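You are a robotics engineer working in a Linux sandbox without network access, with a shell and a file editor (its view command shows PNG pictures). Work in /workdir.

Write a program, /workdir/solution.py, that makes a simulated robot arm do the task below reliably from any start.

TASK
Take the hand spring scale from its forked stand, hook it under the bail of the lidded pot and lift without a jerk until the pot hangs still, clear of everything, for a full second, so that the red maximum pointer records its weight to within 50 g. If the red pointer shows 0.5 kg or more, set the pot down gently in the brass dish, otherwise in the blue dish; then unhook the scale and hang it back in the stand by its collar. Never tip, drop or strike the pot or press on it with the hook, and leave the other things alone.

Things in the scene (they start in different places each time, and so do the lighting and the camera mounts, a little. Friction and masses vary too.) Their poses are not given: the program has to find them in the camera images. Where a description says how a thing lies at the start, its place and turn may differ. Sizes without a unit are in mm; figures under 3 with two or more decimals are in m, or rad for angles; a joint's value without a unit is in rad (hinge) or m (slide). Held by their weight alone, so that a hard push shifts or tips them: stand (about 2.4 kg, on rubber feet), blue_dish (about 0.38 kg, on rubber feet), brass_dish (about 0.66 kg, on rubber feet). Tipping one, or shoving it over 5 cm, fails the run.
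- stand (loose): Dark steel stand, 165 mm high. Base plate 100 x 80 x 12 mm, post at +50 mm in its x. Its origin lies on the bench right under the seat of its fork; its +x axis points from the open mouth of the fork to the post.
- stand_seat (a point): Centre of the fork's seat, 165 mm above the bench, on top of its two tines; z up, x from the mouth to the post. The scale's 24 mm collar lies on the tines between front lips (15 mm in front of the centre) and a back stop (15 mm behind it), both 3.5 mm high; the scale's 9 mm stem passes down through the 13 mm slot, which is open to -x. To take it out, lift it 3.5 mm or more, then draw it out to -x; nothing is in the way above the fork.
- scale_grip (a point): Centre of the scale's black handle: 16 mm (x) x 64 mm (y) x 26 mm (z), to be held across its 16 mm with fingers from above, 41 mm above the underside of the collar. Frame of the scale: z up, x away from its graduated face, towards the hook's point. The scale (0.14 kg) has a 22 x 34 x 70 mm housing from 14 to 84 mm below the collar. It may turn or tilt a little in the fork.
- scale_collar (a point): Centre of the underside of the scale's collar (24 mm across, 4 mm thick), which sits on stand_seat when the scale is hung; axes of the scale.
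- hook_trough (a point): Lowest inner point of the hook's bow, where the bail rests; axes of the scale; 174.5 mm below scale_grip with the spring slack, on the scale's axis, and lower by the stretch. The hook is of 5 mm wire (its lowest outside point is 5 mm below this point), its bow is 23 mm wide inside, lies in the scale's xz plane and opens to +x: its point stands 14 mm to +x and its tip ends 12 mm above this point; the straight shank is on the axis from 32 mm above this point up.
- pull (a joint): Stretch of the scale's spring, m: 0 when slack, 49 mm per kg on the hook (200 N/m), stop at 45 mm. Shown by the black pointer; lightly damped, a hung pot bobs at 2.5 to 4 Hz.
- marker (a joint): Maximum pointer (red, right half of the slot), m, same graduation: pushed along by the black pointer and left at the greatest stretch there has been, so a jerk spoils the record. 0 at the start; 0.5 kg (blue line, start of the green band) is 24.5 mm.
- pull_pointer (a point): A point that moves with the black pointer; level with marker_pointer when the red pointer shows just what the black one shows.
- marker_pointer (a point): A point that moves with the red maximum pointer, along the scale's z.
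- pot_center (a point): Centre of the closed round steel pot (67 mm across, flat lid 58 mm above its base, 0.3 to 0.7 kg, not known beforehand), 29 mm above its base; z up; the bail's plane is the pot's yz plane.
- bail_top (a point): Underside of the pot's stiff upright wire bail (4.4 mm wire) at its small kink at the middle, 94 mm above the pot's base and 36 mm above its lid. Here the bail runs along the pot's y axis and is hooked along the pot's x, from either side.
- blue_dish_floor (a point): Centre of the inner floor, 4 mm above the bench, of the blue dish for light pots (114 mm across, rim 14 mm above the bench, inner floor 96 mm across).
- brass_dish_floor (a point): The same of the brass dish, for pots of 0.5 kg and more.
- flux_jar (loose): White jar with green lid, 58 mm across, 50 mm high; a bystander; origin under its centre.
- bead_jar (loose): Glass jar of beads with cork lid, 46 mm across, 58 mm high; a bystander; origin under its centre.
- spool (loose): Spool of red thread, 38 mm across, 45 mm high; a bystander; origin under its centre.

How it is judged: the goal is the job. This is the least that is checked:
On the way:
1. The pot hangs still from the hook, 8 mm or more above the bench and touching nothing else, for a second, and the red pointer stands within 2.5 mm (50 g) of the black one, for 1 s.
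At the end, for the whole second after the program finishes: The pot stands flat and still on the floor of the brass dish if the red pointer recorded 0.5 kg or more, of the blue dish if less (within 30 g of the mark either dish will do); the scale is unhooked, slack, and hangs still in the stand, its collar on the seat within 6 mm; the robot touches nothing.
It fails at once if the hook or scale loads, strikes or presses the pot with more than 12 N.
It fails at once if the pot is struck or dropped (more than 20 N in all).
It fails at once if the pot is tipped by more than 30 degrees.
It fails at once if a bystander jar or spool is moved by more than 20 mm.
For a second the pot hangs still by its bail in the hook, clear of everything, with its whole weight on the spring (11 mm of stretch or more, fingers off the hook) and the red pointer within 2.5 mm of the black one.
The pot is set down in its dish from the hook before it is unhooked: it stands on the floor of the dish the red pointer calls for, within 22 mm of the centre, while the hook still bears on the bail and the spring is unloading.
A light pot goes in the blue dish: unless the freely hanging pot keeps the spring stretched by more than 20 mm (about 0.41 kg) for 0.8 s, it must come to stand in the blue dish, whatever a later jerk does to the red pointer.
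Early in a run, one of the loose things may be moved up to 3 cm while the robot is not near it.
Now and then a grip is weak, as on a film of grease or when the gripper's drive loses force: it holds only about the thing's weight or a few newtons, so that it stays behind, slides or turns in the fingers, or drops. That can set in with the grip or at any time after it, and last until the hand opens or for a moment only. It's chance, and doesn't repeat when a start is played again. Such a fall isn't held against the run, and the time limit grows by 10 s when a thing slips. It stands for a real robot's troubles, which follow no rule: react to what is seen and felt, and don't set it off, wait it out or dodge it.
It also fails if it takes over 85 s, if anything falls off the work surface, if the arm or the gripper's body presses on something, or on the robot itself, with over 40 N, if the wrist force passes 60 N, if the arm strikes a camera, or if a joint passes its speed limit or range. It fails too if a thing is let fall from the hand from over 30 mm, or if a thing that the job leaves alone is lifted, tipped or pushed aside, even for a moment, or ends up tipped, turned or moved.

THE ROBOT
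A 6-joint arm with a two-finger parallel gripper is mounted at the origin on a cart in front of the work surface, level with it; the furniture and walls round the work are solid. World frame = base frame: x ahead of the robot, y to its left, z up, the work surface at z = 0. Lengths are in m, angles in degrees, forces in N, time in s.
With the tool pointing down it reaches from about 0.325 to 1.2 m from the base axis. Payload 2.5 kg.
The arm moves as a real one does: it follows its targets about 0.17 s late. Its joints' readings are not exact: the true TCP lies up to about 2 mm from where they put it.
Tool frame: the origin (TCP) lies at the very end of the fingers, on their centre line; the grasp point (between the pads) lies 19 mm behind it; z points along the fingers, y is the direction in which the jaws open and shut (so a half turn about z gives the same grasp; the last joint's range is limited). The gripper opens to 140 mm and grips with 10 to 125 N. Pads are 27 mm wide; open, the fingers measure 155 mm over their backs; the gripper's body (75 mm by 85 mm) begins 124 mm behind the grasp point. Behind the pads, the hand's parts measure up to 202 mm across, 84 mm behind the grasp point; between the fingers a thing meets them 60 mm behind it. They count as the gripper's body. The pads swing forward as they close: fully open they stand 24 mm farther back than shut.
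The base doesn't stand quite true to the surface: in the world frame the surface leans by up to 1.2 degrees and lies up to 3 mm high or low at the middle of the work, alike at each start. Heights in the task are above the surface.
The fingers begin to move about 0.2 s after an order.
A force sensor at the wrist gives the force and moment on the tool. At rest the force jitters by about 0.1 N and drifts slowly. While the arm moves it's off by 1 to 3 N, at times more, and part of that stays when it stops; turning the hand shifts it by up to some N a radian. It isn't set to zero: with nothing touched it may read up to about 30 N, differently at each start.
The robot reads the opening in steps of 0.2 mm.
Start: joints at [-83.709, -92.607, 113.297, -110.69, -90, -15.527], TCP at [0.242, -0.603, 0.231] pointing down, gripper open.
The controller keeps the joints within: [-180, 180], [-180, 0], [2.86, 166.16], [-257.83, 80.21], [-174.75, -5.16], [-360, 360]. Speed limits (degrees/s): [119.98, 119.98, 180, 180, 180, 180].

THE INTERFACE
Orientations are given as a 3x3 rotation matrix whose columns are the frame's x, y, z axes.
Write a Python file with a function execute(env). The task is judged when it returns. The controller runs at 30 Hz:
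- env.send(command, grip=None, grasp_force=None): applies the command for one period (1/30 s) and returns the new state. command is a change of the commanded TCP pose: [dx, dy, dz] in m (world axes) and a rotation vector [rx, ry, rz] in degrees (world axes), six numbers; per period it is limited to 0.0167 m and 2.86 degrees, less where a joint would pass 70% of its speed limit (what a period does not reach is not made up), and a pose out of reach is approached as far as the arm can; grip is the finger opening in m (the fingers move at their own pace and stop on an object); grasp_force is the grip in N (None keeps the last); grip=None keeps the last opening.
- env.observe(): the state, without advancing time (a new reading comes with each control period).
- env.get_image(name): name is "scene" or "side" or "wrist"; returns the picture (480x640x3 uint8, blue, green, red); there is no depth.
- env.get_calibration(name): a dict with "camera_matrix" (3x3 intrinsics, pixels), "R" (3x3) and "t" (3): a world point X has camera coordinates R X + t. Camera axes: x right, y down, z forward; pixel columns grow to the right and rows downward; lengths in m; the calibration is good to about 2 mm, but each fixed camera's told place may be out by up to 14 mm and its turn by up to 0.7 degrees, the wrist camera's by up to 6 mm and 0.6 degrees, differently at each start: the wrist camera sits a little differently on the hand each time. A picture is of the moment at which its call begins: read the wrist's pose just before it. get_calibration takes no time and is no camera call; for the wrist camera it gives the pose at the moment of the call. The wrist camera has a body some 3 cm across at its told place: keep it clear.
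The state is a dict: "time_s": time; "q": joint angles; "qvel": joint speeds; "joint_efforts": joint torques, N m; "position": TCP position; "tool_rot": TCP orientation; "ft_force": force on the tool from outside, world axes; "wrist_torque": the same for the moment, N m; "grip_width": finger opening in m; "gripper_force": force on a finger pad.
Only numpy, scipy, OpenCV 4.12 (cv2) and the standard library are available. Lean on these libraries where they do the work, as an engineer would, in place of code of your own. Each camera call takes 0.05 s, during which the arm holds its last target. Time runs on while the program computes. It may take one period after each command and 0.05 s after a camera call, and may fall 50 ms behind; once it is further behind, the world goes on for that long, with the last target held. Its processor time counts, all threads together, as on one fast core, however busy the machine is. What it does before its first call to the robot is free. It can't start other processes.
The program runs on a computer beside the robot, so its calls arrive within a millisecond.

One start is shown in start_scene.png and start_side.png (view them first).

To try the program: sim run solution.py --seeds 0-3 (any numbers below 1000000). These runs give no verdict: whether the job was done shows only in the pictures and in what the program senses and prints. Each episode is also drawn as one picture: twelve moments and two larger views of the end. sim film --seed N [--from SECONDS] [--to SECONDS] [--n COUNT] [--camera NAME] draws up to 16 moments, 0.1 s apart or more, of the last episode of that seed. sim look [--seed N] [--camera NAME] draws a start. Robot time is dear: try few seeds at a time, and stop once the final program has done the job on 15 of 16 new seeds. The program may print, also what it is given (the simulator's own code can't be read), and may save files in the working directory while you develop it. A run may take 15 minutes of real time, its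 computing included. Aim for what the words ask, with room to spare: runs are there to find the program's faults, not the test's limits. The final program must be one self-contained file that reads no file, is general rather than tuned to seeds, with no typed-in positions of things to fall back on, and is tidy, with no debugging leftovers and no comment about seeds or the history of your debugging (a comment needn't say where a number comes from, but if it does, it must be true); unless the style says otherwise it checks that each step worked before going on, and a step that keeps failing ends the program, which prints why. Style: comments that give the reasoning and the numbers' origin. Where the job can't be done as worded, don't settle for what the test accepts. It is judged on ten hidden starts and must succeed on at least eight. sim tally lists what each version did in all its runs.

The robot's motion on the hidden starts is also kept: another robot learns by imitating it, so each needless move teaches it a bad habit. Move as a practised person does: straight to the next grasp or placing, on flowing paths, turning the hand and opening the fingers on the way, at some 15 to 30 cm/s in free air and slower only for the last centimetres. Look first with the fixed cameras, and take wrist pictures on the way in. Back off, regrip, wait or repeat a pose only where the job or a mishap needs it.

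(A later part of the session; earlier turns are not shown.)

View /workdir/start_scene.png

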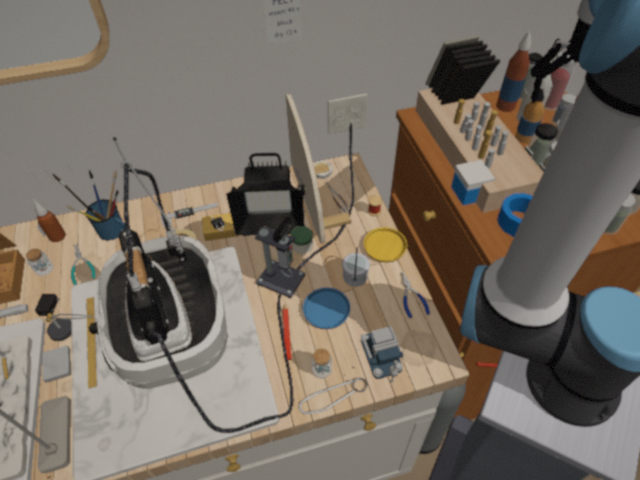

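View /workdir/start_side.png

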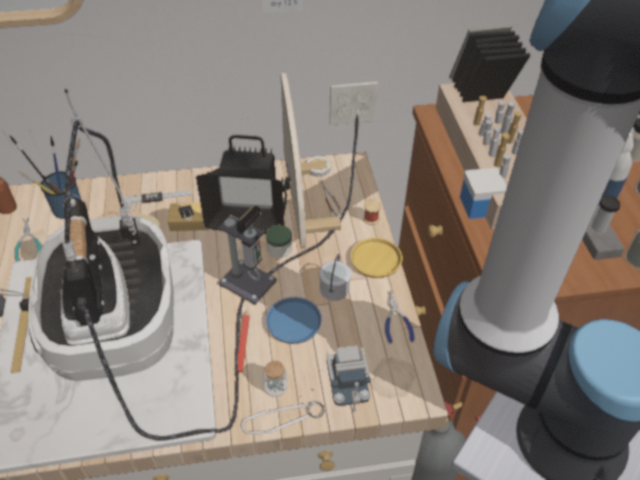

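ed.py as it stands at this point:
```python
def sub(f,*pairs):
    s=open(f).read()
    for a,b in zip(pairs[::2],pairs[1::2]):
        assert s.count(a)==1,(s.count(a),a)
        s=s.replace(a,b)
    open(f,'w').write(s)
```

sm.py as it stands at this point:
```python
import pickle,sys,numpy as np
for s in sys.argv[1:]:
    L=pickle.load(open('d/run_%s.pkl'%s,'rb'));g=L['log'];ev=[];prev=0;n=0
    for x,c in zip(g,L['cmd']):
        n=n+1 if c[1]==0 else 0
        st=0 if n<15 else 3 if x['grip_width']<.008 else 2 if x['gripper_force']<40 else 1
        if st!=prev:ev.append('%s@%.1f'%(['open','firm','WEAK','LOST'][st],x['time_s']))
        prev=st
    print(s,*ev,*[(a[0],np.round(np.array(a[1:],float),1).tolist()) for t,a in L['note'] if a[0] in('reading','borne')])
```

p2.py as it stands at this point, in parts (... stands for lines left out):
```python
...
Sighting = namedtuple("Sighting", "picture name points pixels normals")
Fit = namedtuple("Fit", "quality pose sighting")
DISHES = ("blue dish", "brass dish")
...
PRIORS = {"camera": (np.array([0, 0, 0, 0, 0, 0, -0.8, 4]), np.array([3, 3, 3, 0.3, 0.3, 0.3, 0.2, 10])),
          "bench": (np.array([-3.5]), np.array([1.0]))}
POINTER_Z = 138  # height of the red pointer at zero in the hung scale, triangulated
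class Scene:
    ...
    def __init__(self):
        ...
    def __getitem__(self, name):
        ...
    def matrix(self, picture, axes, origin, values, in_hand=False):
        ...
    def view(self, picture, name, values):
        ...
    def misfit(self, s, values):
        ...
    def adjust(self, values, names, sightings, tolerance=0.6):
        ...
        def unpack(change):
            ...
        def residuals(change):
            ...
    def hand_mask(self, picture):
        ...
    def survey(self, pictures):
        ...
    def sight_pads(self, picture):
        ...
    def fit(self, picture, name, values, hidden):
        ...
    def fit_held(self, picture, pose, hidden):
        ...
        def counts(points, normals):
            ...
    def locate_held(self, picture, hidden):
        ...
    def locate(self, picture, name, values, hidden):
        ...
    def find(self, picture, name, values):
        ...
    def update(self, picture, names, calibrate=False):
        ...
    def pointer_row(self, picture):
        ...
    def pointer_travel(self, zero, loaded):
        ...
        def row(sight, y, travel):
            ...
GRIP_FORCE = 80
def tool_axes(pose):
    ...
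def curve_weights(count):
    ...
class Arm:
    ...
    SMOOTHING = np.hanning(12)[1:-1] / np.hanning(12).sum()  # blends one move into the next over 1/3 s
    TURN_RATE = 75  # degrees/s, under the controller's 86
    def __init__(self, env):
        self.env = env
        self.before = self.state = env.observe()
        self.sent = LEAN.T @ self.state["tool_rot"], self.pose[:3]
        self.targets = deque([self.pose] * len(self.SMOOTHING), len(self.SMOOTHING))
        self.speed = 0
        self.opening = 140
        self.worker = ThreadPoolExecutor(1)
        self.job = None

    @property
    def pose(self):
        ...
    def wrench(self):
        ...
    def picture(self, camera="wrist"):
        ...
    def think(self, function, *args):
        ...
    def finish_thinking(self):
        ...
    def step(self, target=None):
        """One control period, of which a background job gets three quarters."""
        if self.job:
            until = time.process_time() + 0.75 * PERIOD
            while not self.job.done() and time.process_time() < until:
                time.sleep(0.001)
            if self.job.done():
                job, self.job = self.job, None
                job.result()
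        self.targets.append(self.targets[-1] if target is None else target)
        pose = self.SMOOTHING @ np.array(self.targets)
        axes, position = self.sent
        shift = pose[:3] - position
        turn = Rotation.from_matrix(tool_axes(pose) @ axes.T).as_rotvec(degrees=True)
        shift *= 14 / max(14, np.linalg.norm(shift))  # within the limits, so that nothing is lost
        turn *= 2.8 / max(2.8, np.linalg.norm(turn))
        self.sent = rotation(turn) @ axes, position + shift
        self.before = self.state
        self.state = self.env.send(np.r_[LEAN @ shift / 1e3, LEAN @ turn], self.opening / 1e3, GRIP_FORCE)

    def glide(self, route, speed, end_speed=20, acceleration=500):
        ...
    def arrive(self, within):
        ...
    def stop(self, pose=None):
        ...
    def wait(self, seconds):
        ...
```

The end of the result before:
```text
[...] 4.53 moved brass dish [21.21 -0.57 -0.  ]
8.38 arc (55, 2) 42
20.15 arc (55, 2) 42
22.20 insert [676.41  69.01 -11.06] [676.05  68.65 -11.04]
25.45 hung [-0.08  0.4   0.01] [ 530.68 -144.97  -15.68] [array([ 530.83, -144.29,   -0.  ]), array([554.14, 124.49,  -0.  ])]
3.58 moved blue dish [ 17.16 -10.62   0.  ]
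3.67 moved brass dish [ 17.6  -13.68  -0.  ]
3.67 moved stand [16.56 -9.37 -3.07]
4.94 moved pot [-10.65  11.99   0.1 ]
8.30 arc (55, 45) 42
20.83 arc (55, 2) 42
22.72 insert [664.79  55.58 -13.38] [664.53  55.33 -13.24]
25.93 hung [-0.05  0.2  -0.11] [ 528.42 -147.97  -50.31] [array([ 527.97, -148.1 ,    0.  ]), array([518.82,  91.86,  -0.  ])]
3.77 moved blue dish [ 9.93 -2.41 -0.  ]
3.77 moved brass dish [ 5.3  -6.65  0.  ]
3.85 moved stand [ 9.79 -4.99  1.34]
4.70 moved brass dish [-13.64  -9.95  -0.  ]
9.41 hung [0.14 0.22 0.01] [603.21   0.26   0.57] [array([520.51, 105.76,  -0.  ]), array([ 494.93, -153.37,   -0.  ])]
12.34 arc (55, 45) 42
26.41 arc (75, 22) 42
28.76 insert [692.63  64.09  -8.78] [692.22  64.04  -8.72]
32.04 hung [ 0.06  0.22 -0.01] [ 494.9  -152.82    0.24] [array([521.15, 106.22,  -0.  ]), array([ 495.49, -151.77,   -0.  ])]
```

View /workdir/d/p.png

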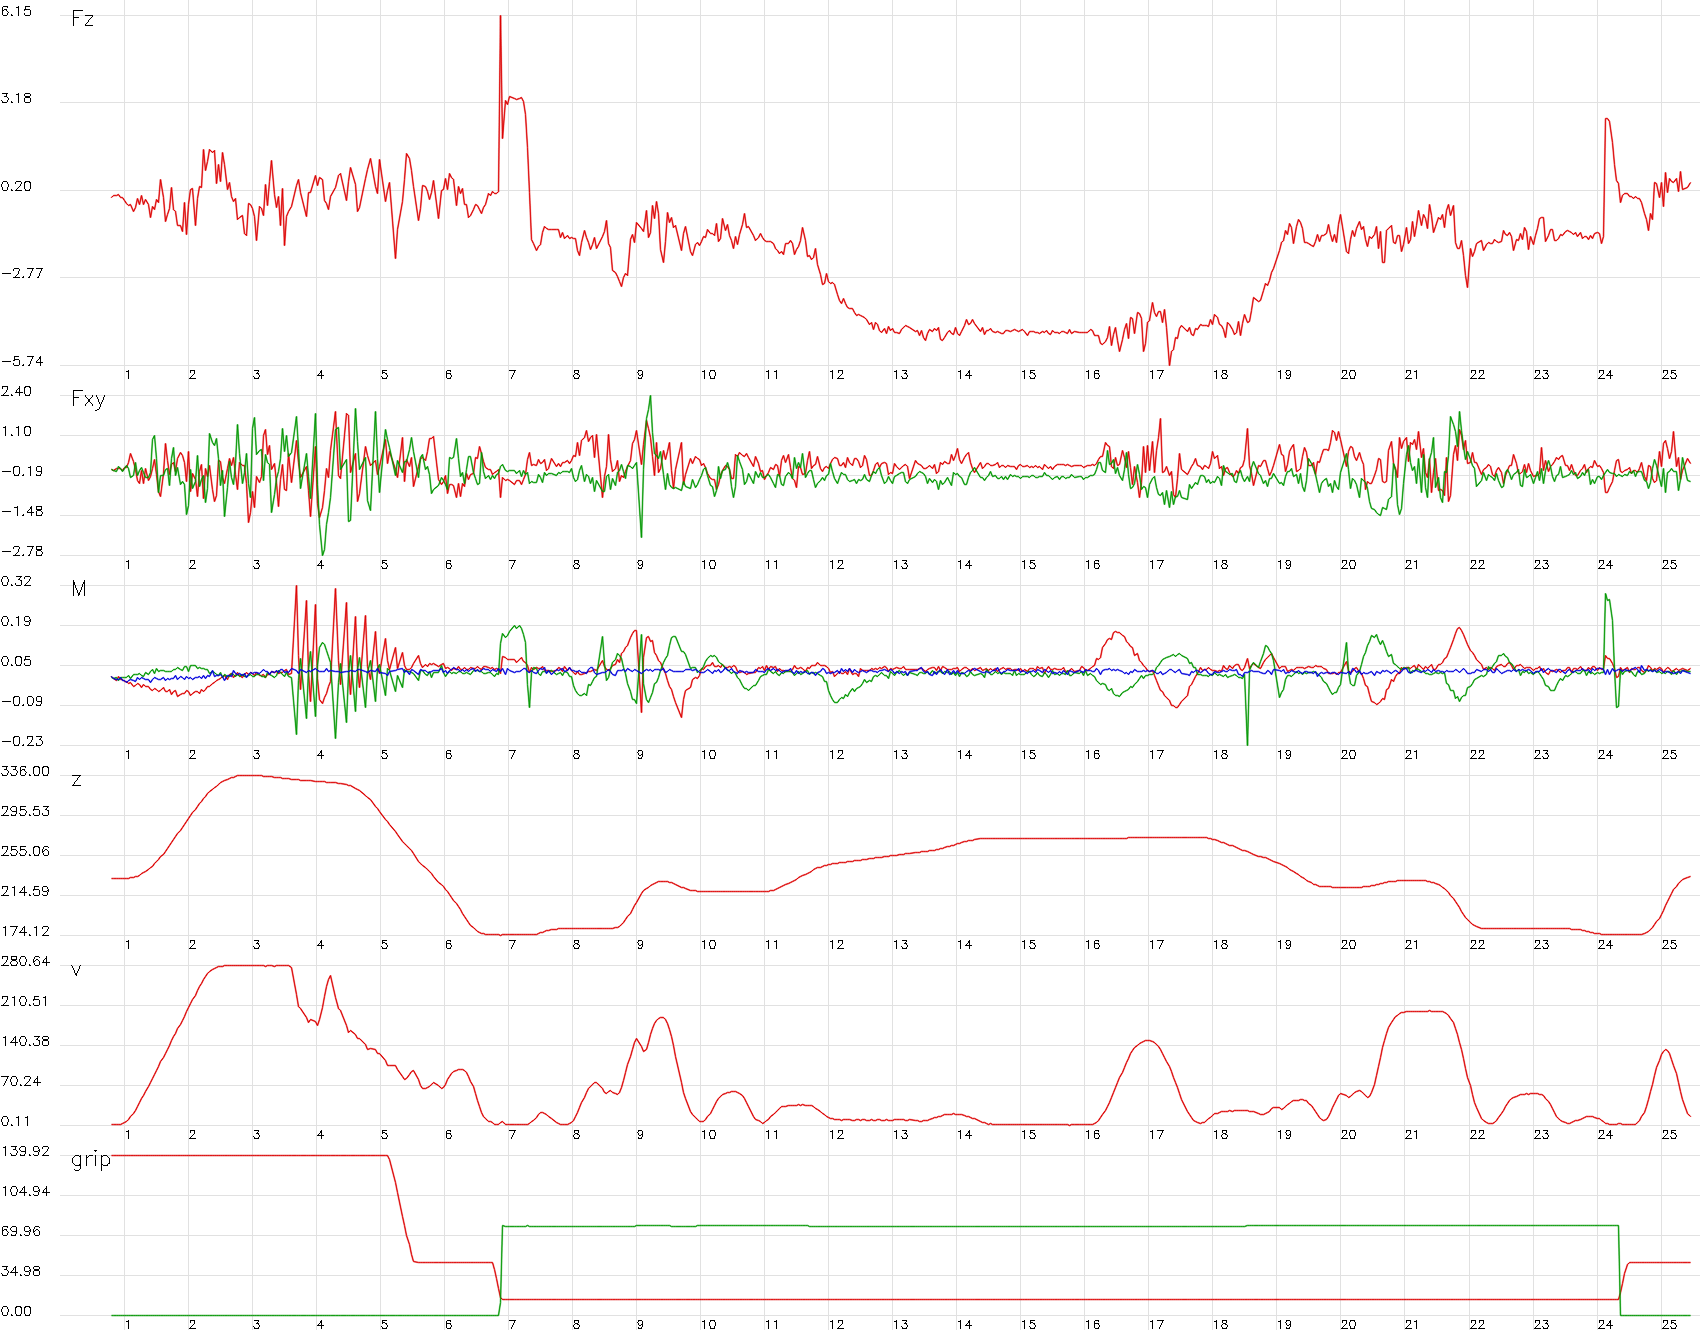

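```bash
cd /workdir; python3 - <<'E'
from ed import sub
sub('p2.py','''            until = time.process_time() + 0.75 * PERIOD
            while not self.job.done() and time.process_time() < until:''','''            while not self.job.done() and time.process_time() < self.last_order + 0.6 * PERIOD:''',
'of which a background job gets three quarters','in which a background job gets the spare processor time',
'        self.before = self.state\n','        self.before, self.last_order = self.state, time.process_time()\n',
'        self.job = None\n\n','        self.job = None\n        self.last_order = time.process_time()\n\n')
E
cat > build.sh <<'E'
cat p1.py p2.py p3.py | grep -v '^ *note(' > solution.py; python3 -c "import solution"; grep -n 'note' solution.py; awk 'length>120' solution.py; wc -l solution.py
E
bash build.sh; sed -n '255,600p' solution.py
```

```text
1048 solution.py
# place, turn and focal length (per cent), and the delay (ms) by which motion blur
# sets a picture back; "bench" is the height of the surface. The expected values
# that are not zero come from fits to wrist pictures.
PRIORS = {"camera": (np.array([0, 0, 0, 0, 0, 0, -0.8, 4]), np.array([3, 3, 3, 0.3, 0.3, 0.3, 0.2, 10])),
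          "bench": (np.array([-3.5]), np.array([1.0]))}
POINTER_Z = 138  # height of the red pointer at zero in the hung scale, triangulated


class Scene:
    """The best knowledge so far: (x, y, yaw) of each thing, and the entries of PRIORS."""

    def __init__(self):
        self.values = {name: mean for name, (mean, _) in PRIORS.items()}
        self.sightings = []
        self.in_view = set()  # what the latest picture showed
        self.pot_floor = 0  # height of the pot's base above the bench

    def __getitem__(self, name):
        return self.values[name]

    def matrix(self, picture, axes, origin, values, in_hand=False):
        """Projection of a frame's points into a wrist picture."""
        error = values["camera"]
        K = picture.K.copy()
        K[:2, :2] *= 1 + error[6] / 100
        # Seeing a thing from where the hand just was is like seeing it carried along with the hand.
        delay, tcp = error[7] / 1e3 * (not in_hand), picture.tool[1]
        turn = rotation(delay * picture.spin)
        offset = picture.R @ (tcp + turn @ (origin - tcp) + delay * picture.velocity) + picture.t - error[:3]
        return K @ rotation(-error[3:6]) @ np.column_stack([picture.R @ turn @ axes, offset])

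    def view(self, picture, name, values):
        """Projection of a thing's model into a wrist picture."""
        if name == "hand":
            return self.matrix(picture, *picture.tool, values, in_hand=True)
        x, y, yaw = values[name]
        axes = rotation([0, 0, yaw])
        if name == "held":
            pads = (picture.tool[0] @ DOWN)[:, [1, 2, 0]]
            origin = picture.tool[1] + pads @ [x, y + GRIP_DEPTH, 0]
            return self.matrix(picture, pads @ axes, origin, values, in_hand=True)
        return self.matrix(picture, axes, [x, y, values["bench"][0] + self.pot_floor * (name == "pot")], values)

    def misfit(self, s, values):
        return np.einsum("ij,ij->i", project(self.view(s.picture, s.name, values), s.points) - s.pixels, s.normals)

    def adjust(self, values, names, sightings, tolerance=0.6):
        """Values with the named entries fitted to the sightings."""
        start = np.concatenate([values[name] for name in names])
        cuts = np.cumsum([len(values[name]) for name in names])[:-1]

        def unpack(change):
            return {**values, **dict(zip(names, np.split(start + change, cuts)))}

        def residuals(change):
            trial = unpack(change)
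            misfit = np.concatenate([self.misfit(s, trial) for s in sightings]) / tolerance
            # A Cauchy loss on the edges alone, halved because neighbouring samples err together.
            rows = [0.5 * np.sign(misfit) * np.sqrt(np.log1p(misfit ** 2))]
            for name in names:
                mean, spread = PRIORS.get(name, (values[name], (20, 20, 0.01 if name in DISHES else 20)))
                rows.append((trial[name] - mean) / spread)
            return np.concatenate(rows)

        return unpack(least_squares(residuals, np.zeros(len(start)), x_scale=10, ftol=2e-3, max_nfev=8).x)

    def hand_mask(self, picture):
        mask = np.zeros((480, 640), np.uint8)
        matrix = self.view(picture, "hand", self.values)
        for hull in hand_hulls(picture.opening):
            cv2.fillConvexPoly(mask, cv2.convexHull(project(matrix, hull).astype(np.int32)), 255)
        return mask

    def survey(self, pictures):
        """Rough poses of the dishes and the stand from the two fixed cameras."""
        found = []
        for picture in pictures:
            picture.prepare()
            bench = picture.K @ np.c_[picture.R, picture.t]
            in_reach = (760, 0) + grid(460, 5)
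            best = {name: search(picture, SHAPES[name], bench, in_reach, [0]) for name in DISHES}
            places = np.mean([best[name][0][:2] for name in DISHES], axis=0) + grid(300, 4)
            on_plate = project(bench, np.c_[places, np.full(len(places), 12)])
            light = lookup(picture.channels[LIGHT], on_plate[None])[0]
            best["stand"] = search(picture, SHAPES["stand"] + SHAPES["scale"], bench,
                                   places[light < np.percentile(light, 75) - 0.2], np.arange(-180, 180, 10))
            found.append(best)
        for name in found[0]:
            (pose, score), (other, _) = sorted((best[name] for best in found), key=lambda hit: -hit[1])
            if score < 0.4:
                raise Failure(f"the fixed cameras do not show the {name}")
            agree = np.linalg.norm(pose[:2] - other[:2]) < 60  # each may be some 30 mm out
            self.values[name] = np.r_[(pose[:2] + other[:2]) / 2, pose[2]] if agree else pose
        self.values["scale"] = self["stand"]

    def sight_pads(self, picture):
        """The open fingertips, which show how the camera sits on the hand."""
        values = self.values
        for reach in (22, 6, 2.5):
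            outline = trace(OPEN_PADS, self.view(picture, "hand", values), 3)
            seen = Sighting(picture, "hand", *match_edges(picture, outline, reach))
            values = self.adjust(values, ["camera"], [seen], reach / 4)
        return seen, values

    def fit(self, picture, name, values, hidden):
        """Refine one pose in one picture; the quality is the share of the outline found."""
        around = {"held" if picture.holding else "scale", "stand"} - {name}
        others = [(SHAPES[n], self.view(picture, n, values)) for n in around]
        for reach in (5, 2.5):
            outline = trace(SHAPES[name], self.view(picture, name, values), 3.5, hidden, others)
            seen = Sighting(picture, name, *match_edges(picture, outline, reach))
            if len(seen.points) < (55 if name == "pot" else 30):  # a sliver of the pot would fit any turn
                return Fit(0, None, None)
            values = self.adjust(values, [name], [seen], reach / 4)
        return Fit(np.sum(np.abs(self.misfit(seen, values)) < 0.9) / len(outline.points), values[name], seen)

    def fit_held(self, picture, pose, hidden):
        """Refine the scale's pose in the fingers.

        Three edges fix it: the handle's two ends and the housing's foot. The
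        quality is the sum of the shares found of each, so at most 3.
        """
        values = {**self.values, "held": pose}
        for reach in (3, 2):
            outline = trace(SHAPES["held"], self.view(picture, "held", values), 1.5, hidden)
            crosswise = np.abs(outline.normals[:, 1]) > 0.75
            outline = Outline(*(field[crosswise | (outline.sign < 0)] for field in outline))
            seen = Sighting(picture, "held", *match_edges(picture, outline, reach, thin=outline.sign > 0))
            values = self.adjust(values, ["held"], [seen])

        def counts(points, normals):
            ends = points[np.abs(normals[:, 1]) > 0.75]
            return np.bincount(np.where(ends[:, 1] < -50, 2, ends[:, 0] > 0), minlength=3)

        good = np.abs(self.misfit(seen, values)) < 0.9
        shares = counts(seen.points[good], seen.normals[good]) / counts(outline.points, outline.normals).clip(10)
        return Fit(shares.sum(), values["held"], seen)

    def locate_held(self, picture, hidden):
        fit = self.fit_held(picture, self["held"], hidden)
        if fit.quality < 2:
            plane = self.view(picture, "held", {**self.values, "held": np.zeros(3)})
            slides = box(np.arange(-6, 6.1, 0.5), np.arange(-38, 12, 0.75), [0])[:, :2]
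            scores = score_places(picture, SHAPES["held"][:1], plane, slides, [0], hidden)
            slide = slides[scores.argmax()]
            afresh = max((self.fit_held(picture, np.r_[slide, tilt], hidden) for tilt in np.arange(-6, 4, 1.5)),
                         key=lambda other: other.quality - 0.03 * abs(other.pose[2]))
            fit = afresh if afresh.quality > fit.quality + 0.4 else fit
        return fit if fit.quality > 1.1 else None

    def locate(self, picture, name, values, hidden):
        """Fit a thing where it was, or failing that search for it."""
        fit = self.fit(picture, name, values, hidden) if name in values else Fit(0, None, None)
        if fit.quality < 0.7:
            afresh = self.fit(picture, name, {**values, name: self.find(picture, name, values)}, hidden)
            fit = afresh if afresh.quality > max(fit.quality + 0.1, 0.55) else fit
        return fit if fit.quality > 0.5 else None

    def find(self, picture, name, values):
        """Search wherever the thing may be, allowing for its having been moved by 30 mm."""
        plane = self.view(picture, name, {**values, name: np.zeros(3)})
        shape = SHAPES[name]
        if name in DISHES:
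            places, yaws = values[name][:2] + grid(60, 3), [0]
        elif name == "scale":
            places, yaws = values["stand"][:2] + grid(5, 1), values["stand"][2] + np.arange(-24, 25, 3)
        elif name == "stand":
            shape = shape if picture.holding else shape + SHAPES["scale"]
            places, yaws = values[name][:2] + grid(60, 2.5), values[name][2] + np.arange(-15, 16, 5)
        else:  # the pot: its round body first, on free bench near the dishes, then its bail
            places = np.mean([values[n][:2] for n in DISHES], axis=0) + grid(180, 2.5)
            for other, room in zip((*DISHES, "stand"), (85, 85, 60)):
                places = places[np.linalg.norm(places - values[other][:2], axis=1) > room]
            if picture.holding and name in values:
                places = values[name][:2] + grid(45, 2.5)
            body = score_places(picture, shape[:1], plane, places, [0])[0]
            rough = search(picture, shape, plane, places[np.argsort(body)[-150:]], np.arange(-90, 90, 15))[0]
            places, yaws = rough[:2] + grid(6, 1.5), np.arange(-90, 90, 7.5)
        return search(picture, shape, plane, places, yaws)[0]

    def update(self, picture, names, calibrate=False):
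        """Locate the named things in a wrist picture.

        With calibrate, all such pictures so far are fitted together, which also
        gives the camera's errors and the bench's height.
        """
        picture.prepare()
        sightings, in_view = list(self.sightings), set()
        if calibrate and picture.opening > 139.5:
            seen, first_guess = self.sight_pads(picture)
            self.values = self.values if sightings else first_guess
            sightings.append(seen)
        values, hidden = dict(self.values), self.hand_mask(picture)
        for name in names:
            fit = self.locate_held(picture, hidden) if name == "held" else self.locate(picture, name, values, hidden)
            if fit is None:
                continue
            if calibrate:
                if name in values and np.abs(fit.pose - values[name]).max() > 5:  # it has been moved
                    sightings = [s for s in sightings if s.name != name]
                sightings.append(fit.sighting)
            if name == "stand" and np.linalg.norm(fit.pose[:2] - values["scale"][:2]) > 5:
                values["scale"] = fit.pose
                sightings = [s for s in sightings if s.name != "scale"]
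            values[name] = fit.pose
            in_view.add(name)
        if calibrate and sightings:
            values = self.adjust(values, [*PRIORS, *sorted({s.name for s in sightings} - {"hand"})], sightings)
            # A small shove would be outvoted by the earlier pictures, so the newest has the last word.
            if in_view:
                values = self.adjust(values, sorted(in_view), [s for s in sightings if s.picture is picture])
        self.values, self.sightings, self.in_view = values, sightings, in_view

    def pointer_row(self, picture):
        """Picture row of the red pointer's near end, which stands proud of the scale's face."""
        corners = project(self.view(picture, "held", self.values),
                          box((-17, 0), (POINTER_Z - GRIP_Z - 45, POINTER_Z - GRIP_Z), (-11, -15)))
        (left, top), (right, bottom) = np.floor(corners.min(0)).astype(int), np.ceil(corners.max(0)).astype(int)
        patch = picture.image[top:bottom, left:right + 1].astype(float)
        redness = patch[..., 2] - patch[..., 1]
        column = redness[:, np.sort(redness, axis=0)[-8:].sum(axis=0).argmax()]
        first = np.argmax(column > 0.5 * np.sort(column)[-8])
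        if not 4 <= first < len(column) - 5:
            return None
        before, red = column[first - 4:first - 2].mean(), column[first + 2:first + 5].mean()
        if red - before < 20:
            return None
        return top + first + 1.5 - np.clip((column[first - 2:first + 2] - before) / (red - before), 0, 1).sum()

    def pointer_travel(self, zero, loaded):
        """Travel of the red pointer between two (picture, held pose) pairs, or None if it does not show."""
        def row(sight, y, travel):
            matrix = self.view(sight[0], "held", {**self.values, "held": sight[1]})
            return project(matrix, np.array([y, POINTER_Z - GRIP_Z - travel, -13]))[1]

        start, end = self.pointer_row(zero[0]), self.pointer_row(loaded[0])
        if start is None or end is None:
            return None
        y = brentq(lambda y: row(zero, y, 0) - start, -60, 60)
        travels = np.arange(50.0, -6, -1)
        return np.interp(end, [row(loaded, y, travel) for travel in travels], travels)


# ---------------------------------------------------------------- the arm
GRIP_FORCE = 80


def tool_axes(pose):
    return rotation([0, 0, pose[3]]) @ rotation([pose[4], 0, 0]) @ DOWN


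def curve_weights(count):
    """Weights, by progress from 0 to 1, of the control points of a curve that rounds their corners."""
    degree = min(count - 1, 2)
    knots = np.r_[np.zeros(degree), np.linspace(0, 1, count + 1 - degree), np.ones(degree)]
    return BSpline(knots, np.eye(count), degree)


class Arm:
    """Smooth motion through TCP poses (x, y, z, yaw, tilt about the jaws' axis)."""

    SMOOTHING = np.hanning(12)[1:-1] / np.hanning(12).sum()  # blends one move into the next over 1/3 s
    TURN_RATE = 75  # degrees/s, under the controller's 86

    def __init__(self, env):
        self.env = env
        self.before = self.state = env.observe()
        self.sent = LEAN.T @ self.state["tool_rot"], self.pose[:3]
        self.targets = deque([self.pose] * len(self.SMOOTHING), len(self.SMOOTHING))
        self.speed = 0
        self.opening = 140
        self.worker = ThreadPoolExecutor(1)
        self.job = None
        self.last_order = time.process_time()

    @property
    def pose(self):
        axes = LEAN.T @ self.state["tool_rot"] @ DOWN
        angles = np.degrees([np.arctan2(axes[1, 0], axes[0, 0]), np.arctan2(axes[2, 1], axes[2, 2])])
        return np.r_[1e3 * LEAN.T @ self.state["position"], angles]

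    @property
    def wrench(self):
        return np.r_[self.state["ft_force"], self.state["wrist_torque"]]

    def picture(self, camera="wrist"):
        state, calibration = self.env.observe(), self.env.get_calibration(camera)
        return Picture(self.env.get_image(camera), calibration, state, self.before)

    def think(self, function, *args):
        """Compute in the background, so that the arm need not stop for it."""
        self.job = self.worker.submit(function, *args)

    def finish_thinking(self):
        while self.job:
            self.step()

    def step(self, target=None):
        """One control period, in which a background job gets the spare processor time."""
        if self.job:
            while not self.job.done() and time.process_time() < self.last_order + 0.6 * PERIOD:
                time.sleep(0.001)
            if self.job.done():
                job, self.job = self.job, None
                job.result()
        self.targets.append(self.targets[-1] if target is None else target)
        pose = self.SMOOTHING @ np.array(self.targets)
        axes, position = self.sent
        shift = pose[:3] - position
        turn = Rotation.from_matrix(tool_axes(pose) @ axes.T).as_rotvec(degrees=True)
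        shift *= 14 / max(14, np.linalg.norm(shift))  # within the limits, so that nothing is lost
        turn *= 2.8 / max(2.8, np.linalg.norm(turn))
        self.sent = rotation(turn) @ axes, position + shift
        self.before, self.last_order = self.state, time.process_time()
        self.state = self.env.send(np.r_[LEAN @ shift / 1e3, LEAN @ turn], self.opening / 1e3, GRIP_FORCE)

    def glide(self, route, speed, end_speed=20, acceleration=500):
        """Follow a curve, yielding the distance left after each period.

        route() gives the control points and is asked again and again, so the
        curve bends towards whatever new pictures reveal.
        """
        start, points = self.targets[-1], np.array(route(), float)
        marks = np.linspace(0, 1, 200)
        curve = curve_weights(len(points) + 1)
        strides = np.diff(curve(marks), axis=0)
        progress = 0
        while progress < 1:
            points += 0.3 * (np.array(route()) - points)
            controls = np.vstack([start, points])
            steps = strides @ controls
            lengths = np.maximum(np.linalg.norm(steps[:, :3], axis=1),
                                 np.linalg.norm(steps[:, 3:], axis=1) * speed / self.TURN_RATE)
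            along = np.r_[0, np.cumsum(lengths + 1e-9)]
            here = np.interp(progress, marks, along)
            braking = np.sqrt(end_speed ** 2 + 2 * acceleration * (along[-1] - here))
            self.speed = min(speed, braking, self.speed + acceleration * PERIOD)
            progress = np.interp(here + self.speed * PERIOD, along, marks)
            self.step(curve(progress) @ controls)
            yield along[-1] - here
        self.speed = min(self.speed, end_speed)

    def arrive(self, within):
        """Let the lagging arm catch up with its target, yielding after each period.

        It stops up to 1 mm short, so there is no waiting beyond the 0.6 s that smoothing and lag take.
```

```bash
cd /workdir; python3 - <<'E'
from ed import sub
sub('p2.py','GRIP_FORCE = 80\n','GRIP_FORCE = 80  # about ten times the weight of the scale and the heaviest pot\n',
'grid(460, 5)\n','grid(460, 5)  # the bench ahead, as far as the arm reaches\n',
'''    def locate_held(self, picture, hidden):
''','''    def locate_held(self, picture, hidden):
        """Fit the held scale where it was, or failing that search for the handle and try several tilts."""
''')
E
bash build.sh; sim run solution.py --seeds 100-103 | sed 's/(forces smoothed.*limit)//' | grep -v printed:; sim run solution.py --seeds 104-107 | sed 's/(forces smoothed.*limit)//' | grep -v printed:
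```

```text
1049 solution.py
seed 100: ran (30.09 s, 0.88 s of it while the program computed)
  peaks : {'wrist_N': 8.29, 'joint_speed': 0.49}
    The scale records 0.69 kg.
    Done: the pot is in its dish and the scale hangs in the stand.
seed 101: ran (38.43 s, 1.16 s of it while the program computed)
  peaks : {'wrist_N': 5.9, 'joint_speed': 0.39}
    Taking a fresh grip: the grip has gone weak.
    The scale records 0.45 kg.
    Done: the pot is in its dish and the scale hangs in the stand.
seed 102: ran (27.08 s, 0.87 s of it while the program computed)
  peaks : {'wrist_N': 5.01, 'joint_speed': 0.26}
    The scale records 0.37 kg.
    Done: the pot is in its dish and the scale hangs in the stand.
seed 103: ran (36.83 s, 0.92 s of it while the program computed)
  peaks : {'wrist_N': 4.58, 'joint_speed': 0.47}
    Taking a fresh grip: the grip has gone weak.
    The scale records 0.31 kg.
    Done: the pot is in its dish and the scale hangs in the stand.
seed 100 drawn, picture: /workdir/pics/film_54_100.png
seed 101 drawn, picture: /workdir/pics/film_54_101.png
seed 102 drawn, picture: /workdir/pics/film_54_102.png
seed 103 drawn, picture: /workdir/pics/film_54_103.png
4 run
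seed 104: ran (27.39 s, 0.91 s of it while the program computed)
  peaks : {'wrist_N': 5.49, 'joint_speed': 0.36}
    The scale records 0.40 kg.
    Done: the pot is in its dish and the scale hangs in the stand.
seed 105: ran (29.47 s, 0.81 s of it while the program computed)
  peaks : {'wrist_N': 6.83, 'joint_speed': 0.49}
    The scale records 0.54 kg.
    Done: the pot is in its dish and the scale hangs in the stand.
seed 106: ran (28.0 s, 1.15 s of it while the program computed)
  peaks : {'wrist_N': 5.46, 'joint_speed': 0.48}
    The scale records 0.41 kg.
    Done: the pot is in its dish and the scale hangs in the stand.
seed 107: ran (33.8 s, 0.93 s of it while the program computed)
  peaks : {'wrist_N': 8.08, 'joint_speed': 0.48}
    Taking a fresh grip: the grip has gone weak.
    The scale records 0.67 kg.
    Done: the pot is in its dish and the scale hangs in the stand.
seed 104 drawn, picture: /workdir/pics/film_58_104.png
seed 105 drawn, picture: /workdir/pics/film_58_105.png
seed 106 drawn, picture: /workdir/pics/film_58_106.png
seed 107 drawn, picture: /workdir/pics/film_58_107.png
4 run
```

```bash
cd /workdir; sim run solution.py --seeds 108-111 | sed 's/(forces smoothed.*limit)//' | grep -v -e printed: -e drawn; sim run solution.py --seeds 112-115 | sed 's/(forces smoothed.*limit)//' | grep -v -e printed: -e drawn; python3 - <<'E'
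import cv2,glob,numpy as np
T=[]
for s in range(100,116):
    im=cv2.imread(glob.glob('/workdir/pics/film_*_%d.png'%s)[0])[675:,600:][120:400,150:450];im=cv2.resize(im,None,fx=1.55,fy=1.55,interpolation=2);cv2.putText(im,str(s),(5,25),0,.8,(0,0,255),2);T.append(im)
cv2.imwrite('/workdir/d/m.png',np.vstack([np.hstack(T[k:k+4]) for k in range(0,16,4)]))
E
sim film --seed 101 --from 6 --to 19 --n 16 --camera side
```

View /workdir/d/m.png

```text
seed 108: ran (29.31 s, 0.86 s of it while the program computed)
  peaks : {'wrist_N': 6.8, 'joint_speed': 0.41}
    The scale records 0.55 kg.
    Done: the pot is in its dish and the scale hangs in the stand.
seed 109: ran (27.84 s, 1.26 s of it while the program computed)
  peaks : {'wrist_N': 4.87, 'joint_speed': 0.49}
    The scale records 0.34 kg.
    Done: the pot is in its dish and the scale hangs in the stand.
seed 110: ran (29.78 s, 1.12 s of it while the program computed)
  peaks : {'wrist_N': 7.76, 'joint_speed': 0.48}
    The scale records 0.63 kg.
    Done: the pot is in its dish and the scale hangs in the stand.
seed 111: ran (28.91 s, 1.29 s of it while the program computed)
  peaks : {'wrist_N': 6.49, 'joint_speed': 0.26}
    The scale records 0.52 kg.
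    Done: the pot is in its dish and the scale hangs in the stand.
4 run
seed 112: ran (27.67 s, 0.77 s of it while the program computed)
  peaks : {'wrist_N': 5.72, 'joint_speed': 0.3}
    The scale records 0.43 kg.
    Done: the pot is in its dish and the scale hangs in the stand.
seed 113: ran (27.47 s, 0.91 s of it while the program computed)
  peaks : {'wrist_N': 5.16, 'joint_speed': 0.25}
    The scale records 0.38 kg.
    Done: the pot is in its dish and the scale hangs in the stand.
seed 114: ran (30.62 s, 0.92 s of it while the program computed)
  peaks : {'wrist_N': 7.76, 'joint_speed': 0.42}
    The scale records 0.65 kg.
    Done: the pot is in its dish and the scale hangs in the stand.
seed 115: ran (28.67 s, 0.71 s of it while the program computed)
  peaks : {'wrist_N': 6.04, 'joint_speed': 0.25}
    The scale records 0.46 kg.
    Done: the pot is in its dish and the scale hangs in the stand.
4 run
picture: /workdir/pics/part_0_101.png
```

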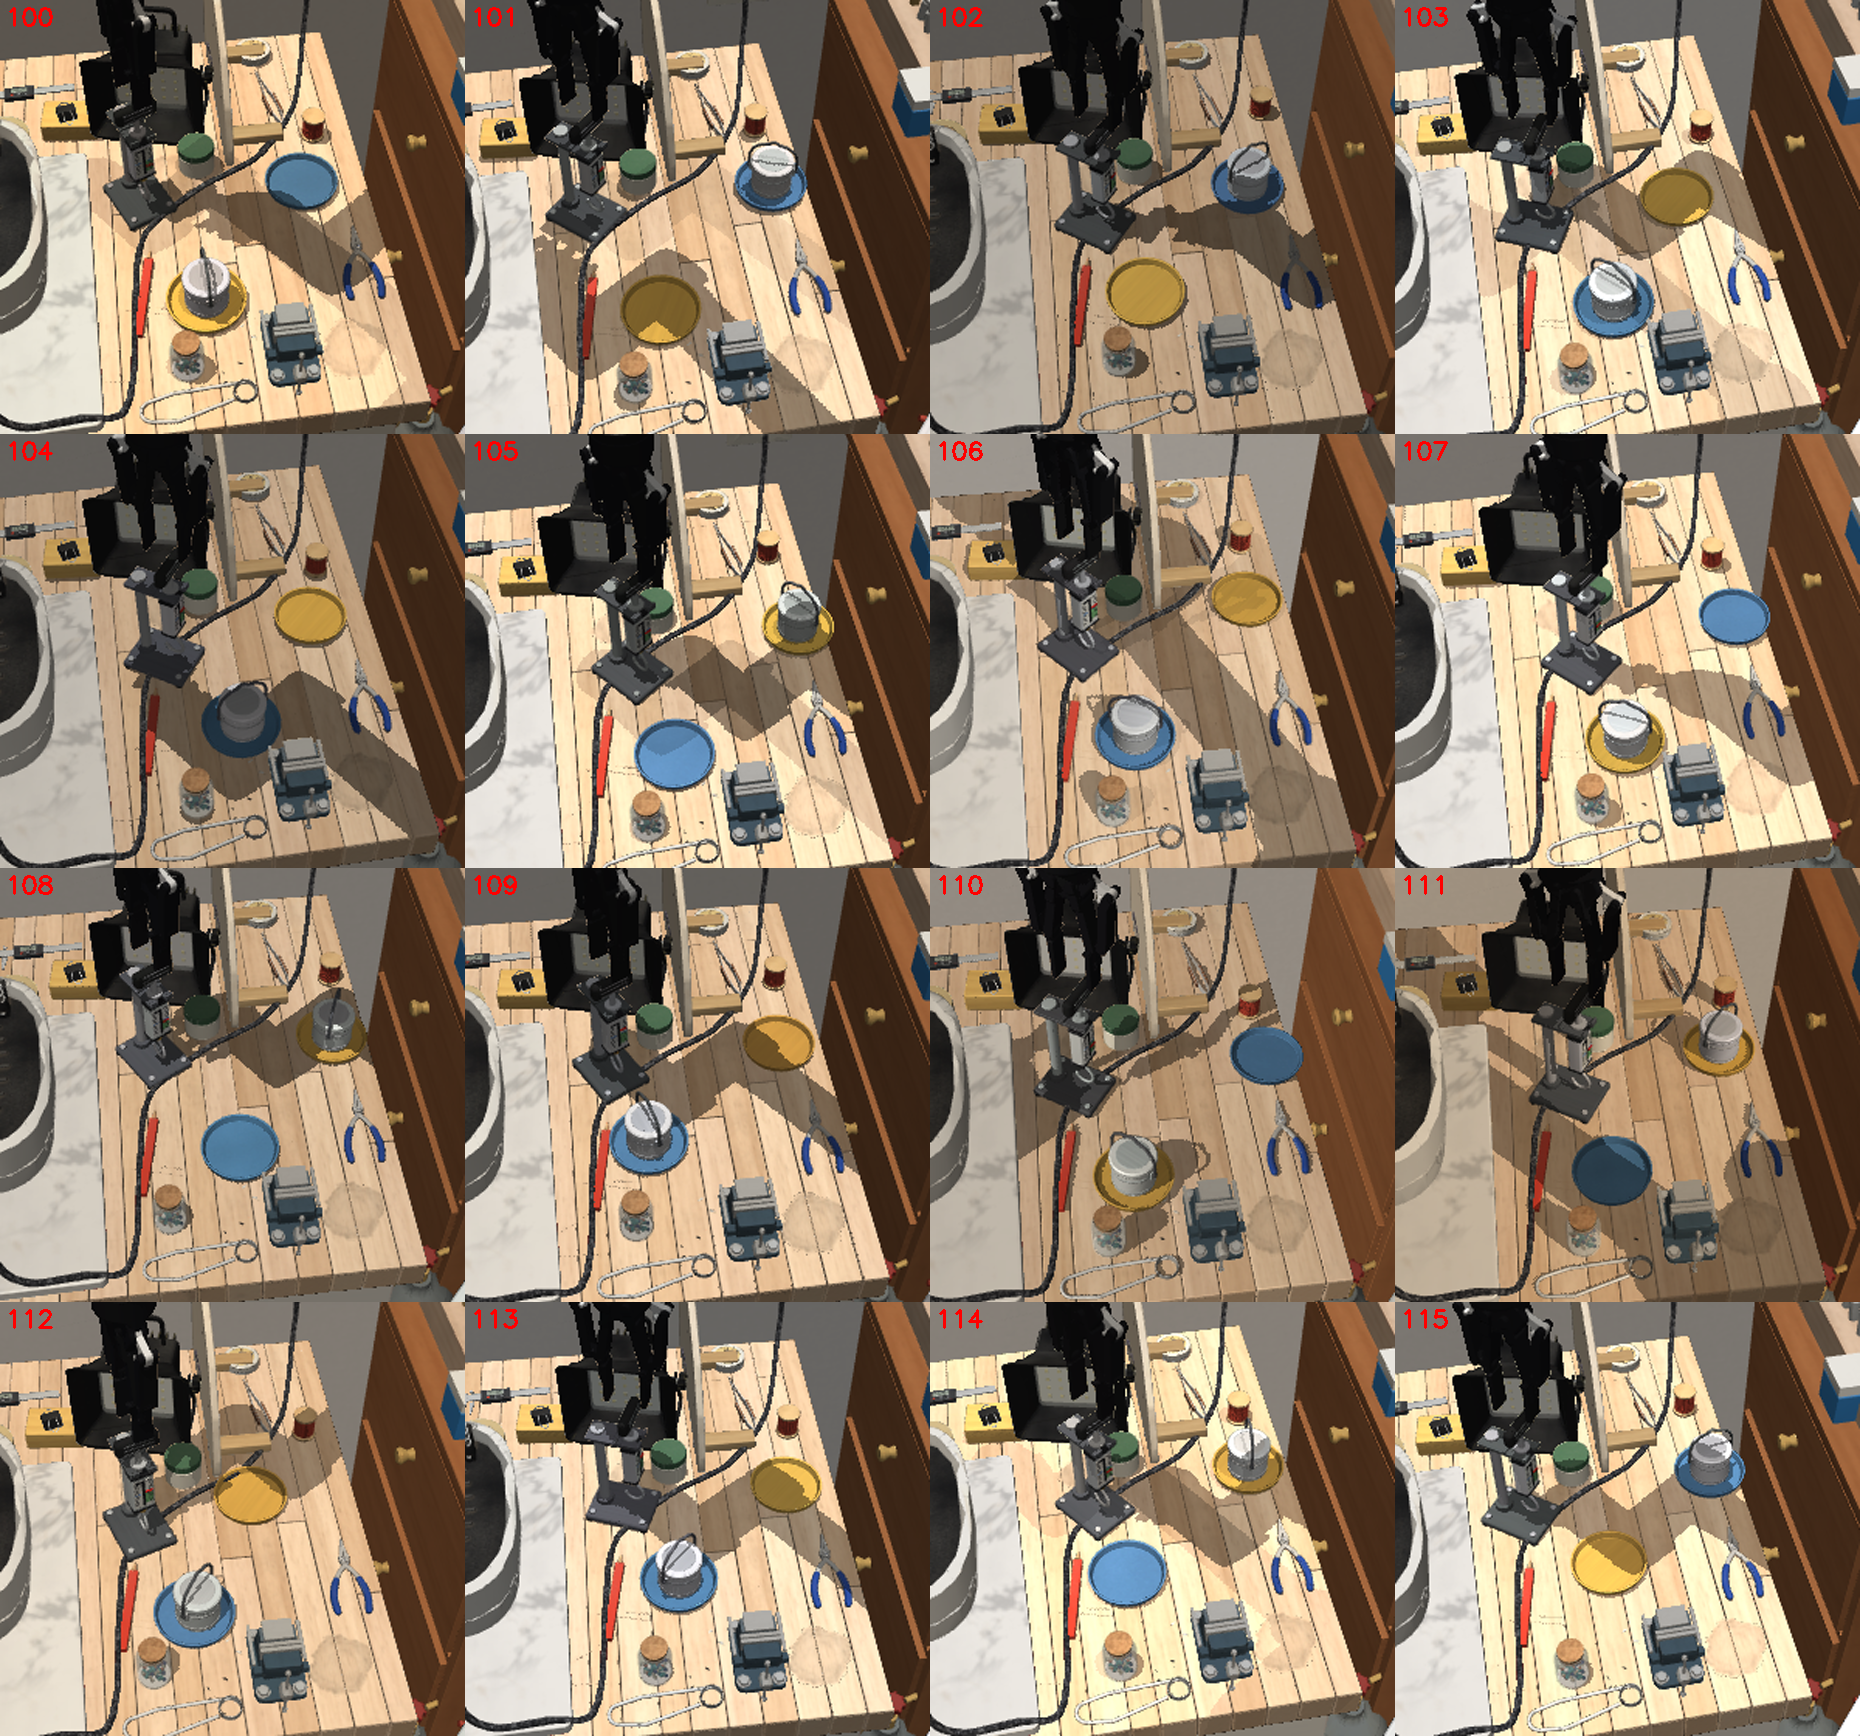

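View /workdir/pics/part_0_101.png

```bash
cd /workdir; sim tally | tail -6; grep -niE 'seed|debug|open\(|pickle' solution.py; python3 sm.py 4 5 6 | cut -c1-90
```

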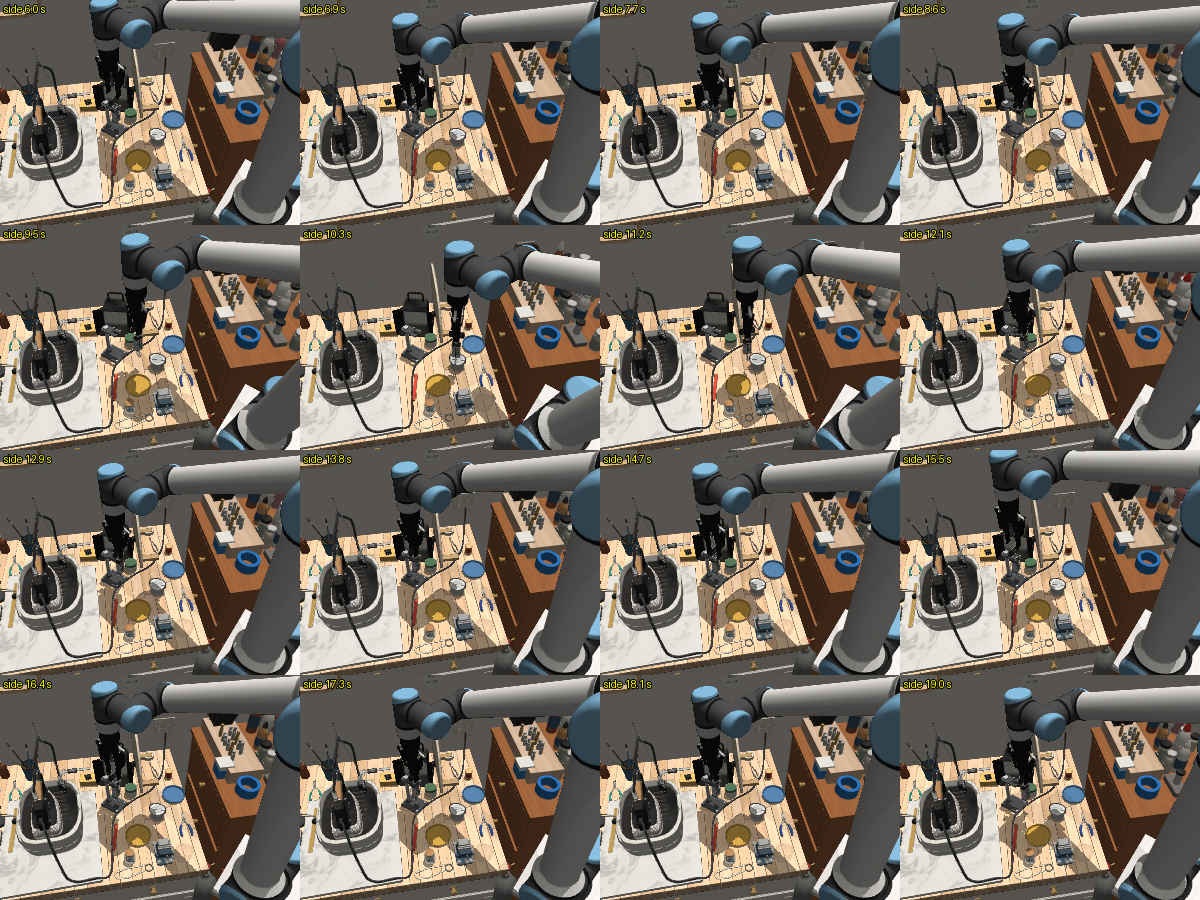

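```text
version 32, dev/dev_15.py: 1 runs, on seeds 15; peak wrist force 8 N, highest fall 0 mm, largest shift of a thing to be left alone 0 mm
version 33, dev/dev_20.py: 1 runs, on seeds 20; peak wrist force 7 N, highest fall 0 mm, largest shift of a thing to be left alone 0 mm
version 34, dev/dev_21.py: 1 runs, on seeds 21; peak wrist force 5 N, highest fall 0 mm, largest shift of a thing to be left alone 0 mm
version 35, dev/dev_22.py: 1 runs, on seeds 22; peak wrist force 5 N, highest fall 0 mm, largest shift of a thing to be left alone 0 mm
version 36, dev/dev_23.py: 1 runs, on seeds 23; peak wrist force 7 N, highest fall 0 mm, largest shift of a thing to be left alone 0 mm
version 37, solution.py as it stands: 16 runs, on seeds 100-115; peak wrist force 8 N, highest fall 0 mm, largest shift of a thing to be left alone 0 mm
4 firm@7.0 open@26.8 ('reading', [34.1, 33.0, 32.8]) ('borne', [5.6])
5 firm@6.8 open@25.3 ('reading', [20.8, 19.6, 19.8]) ('borne', [5.7])
6 firm@6.5 WEAK@6.6 open@7.9 firm@10.8 open@28.9 ('borne', [1.8]) ('reading', [16.9, 16.3,
```

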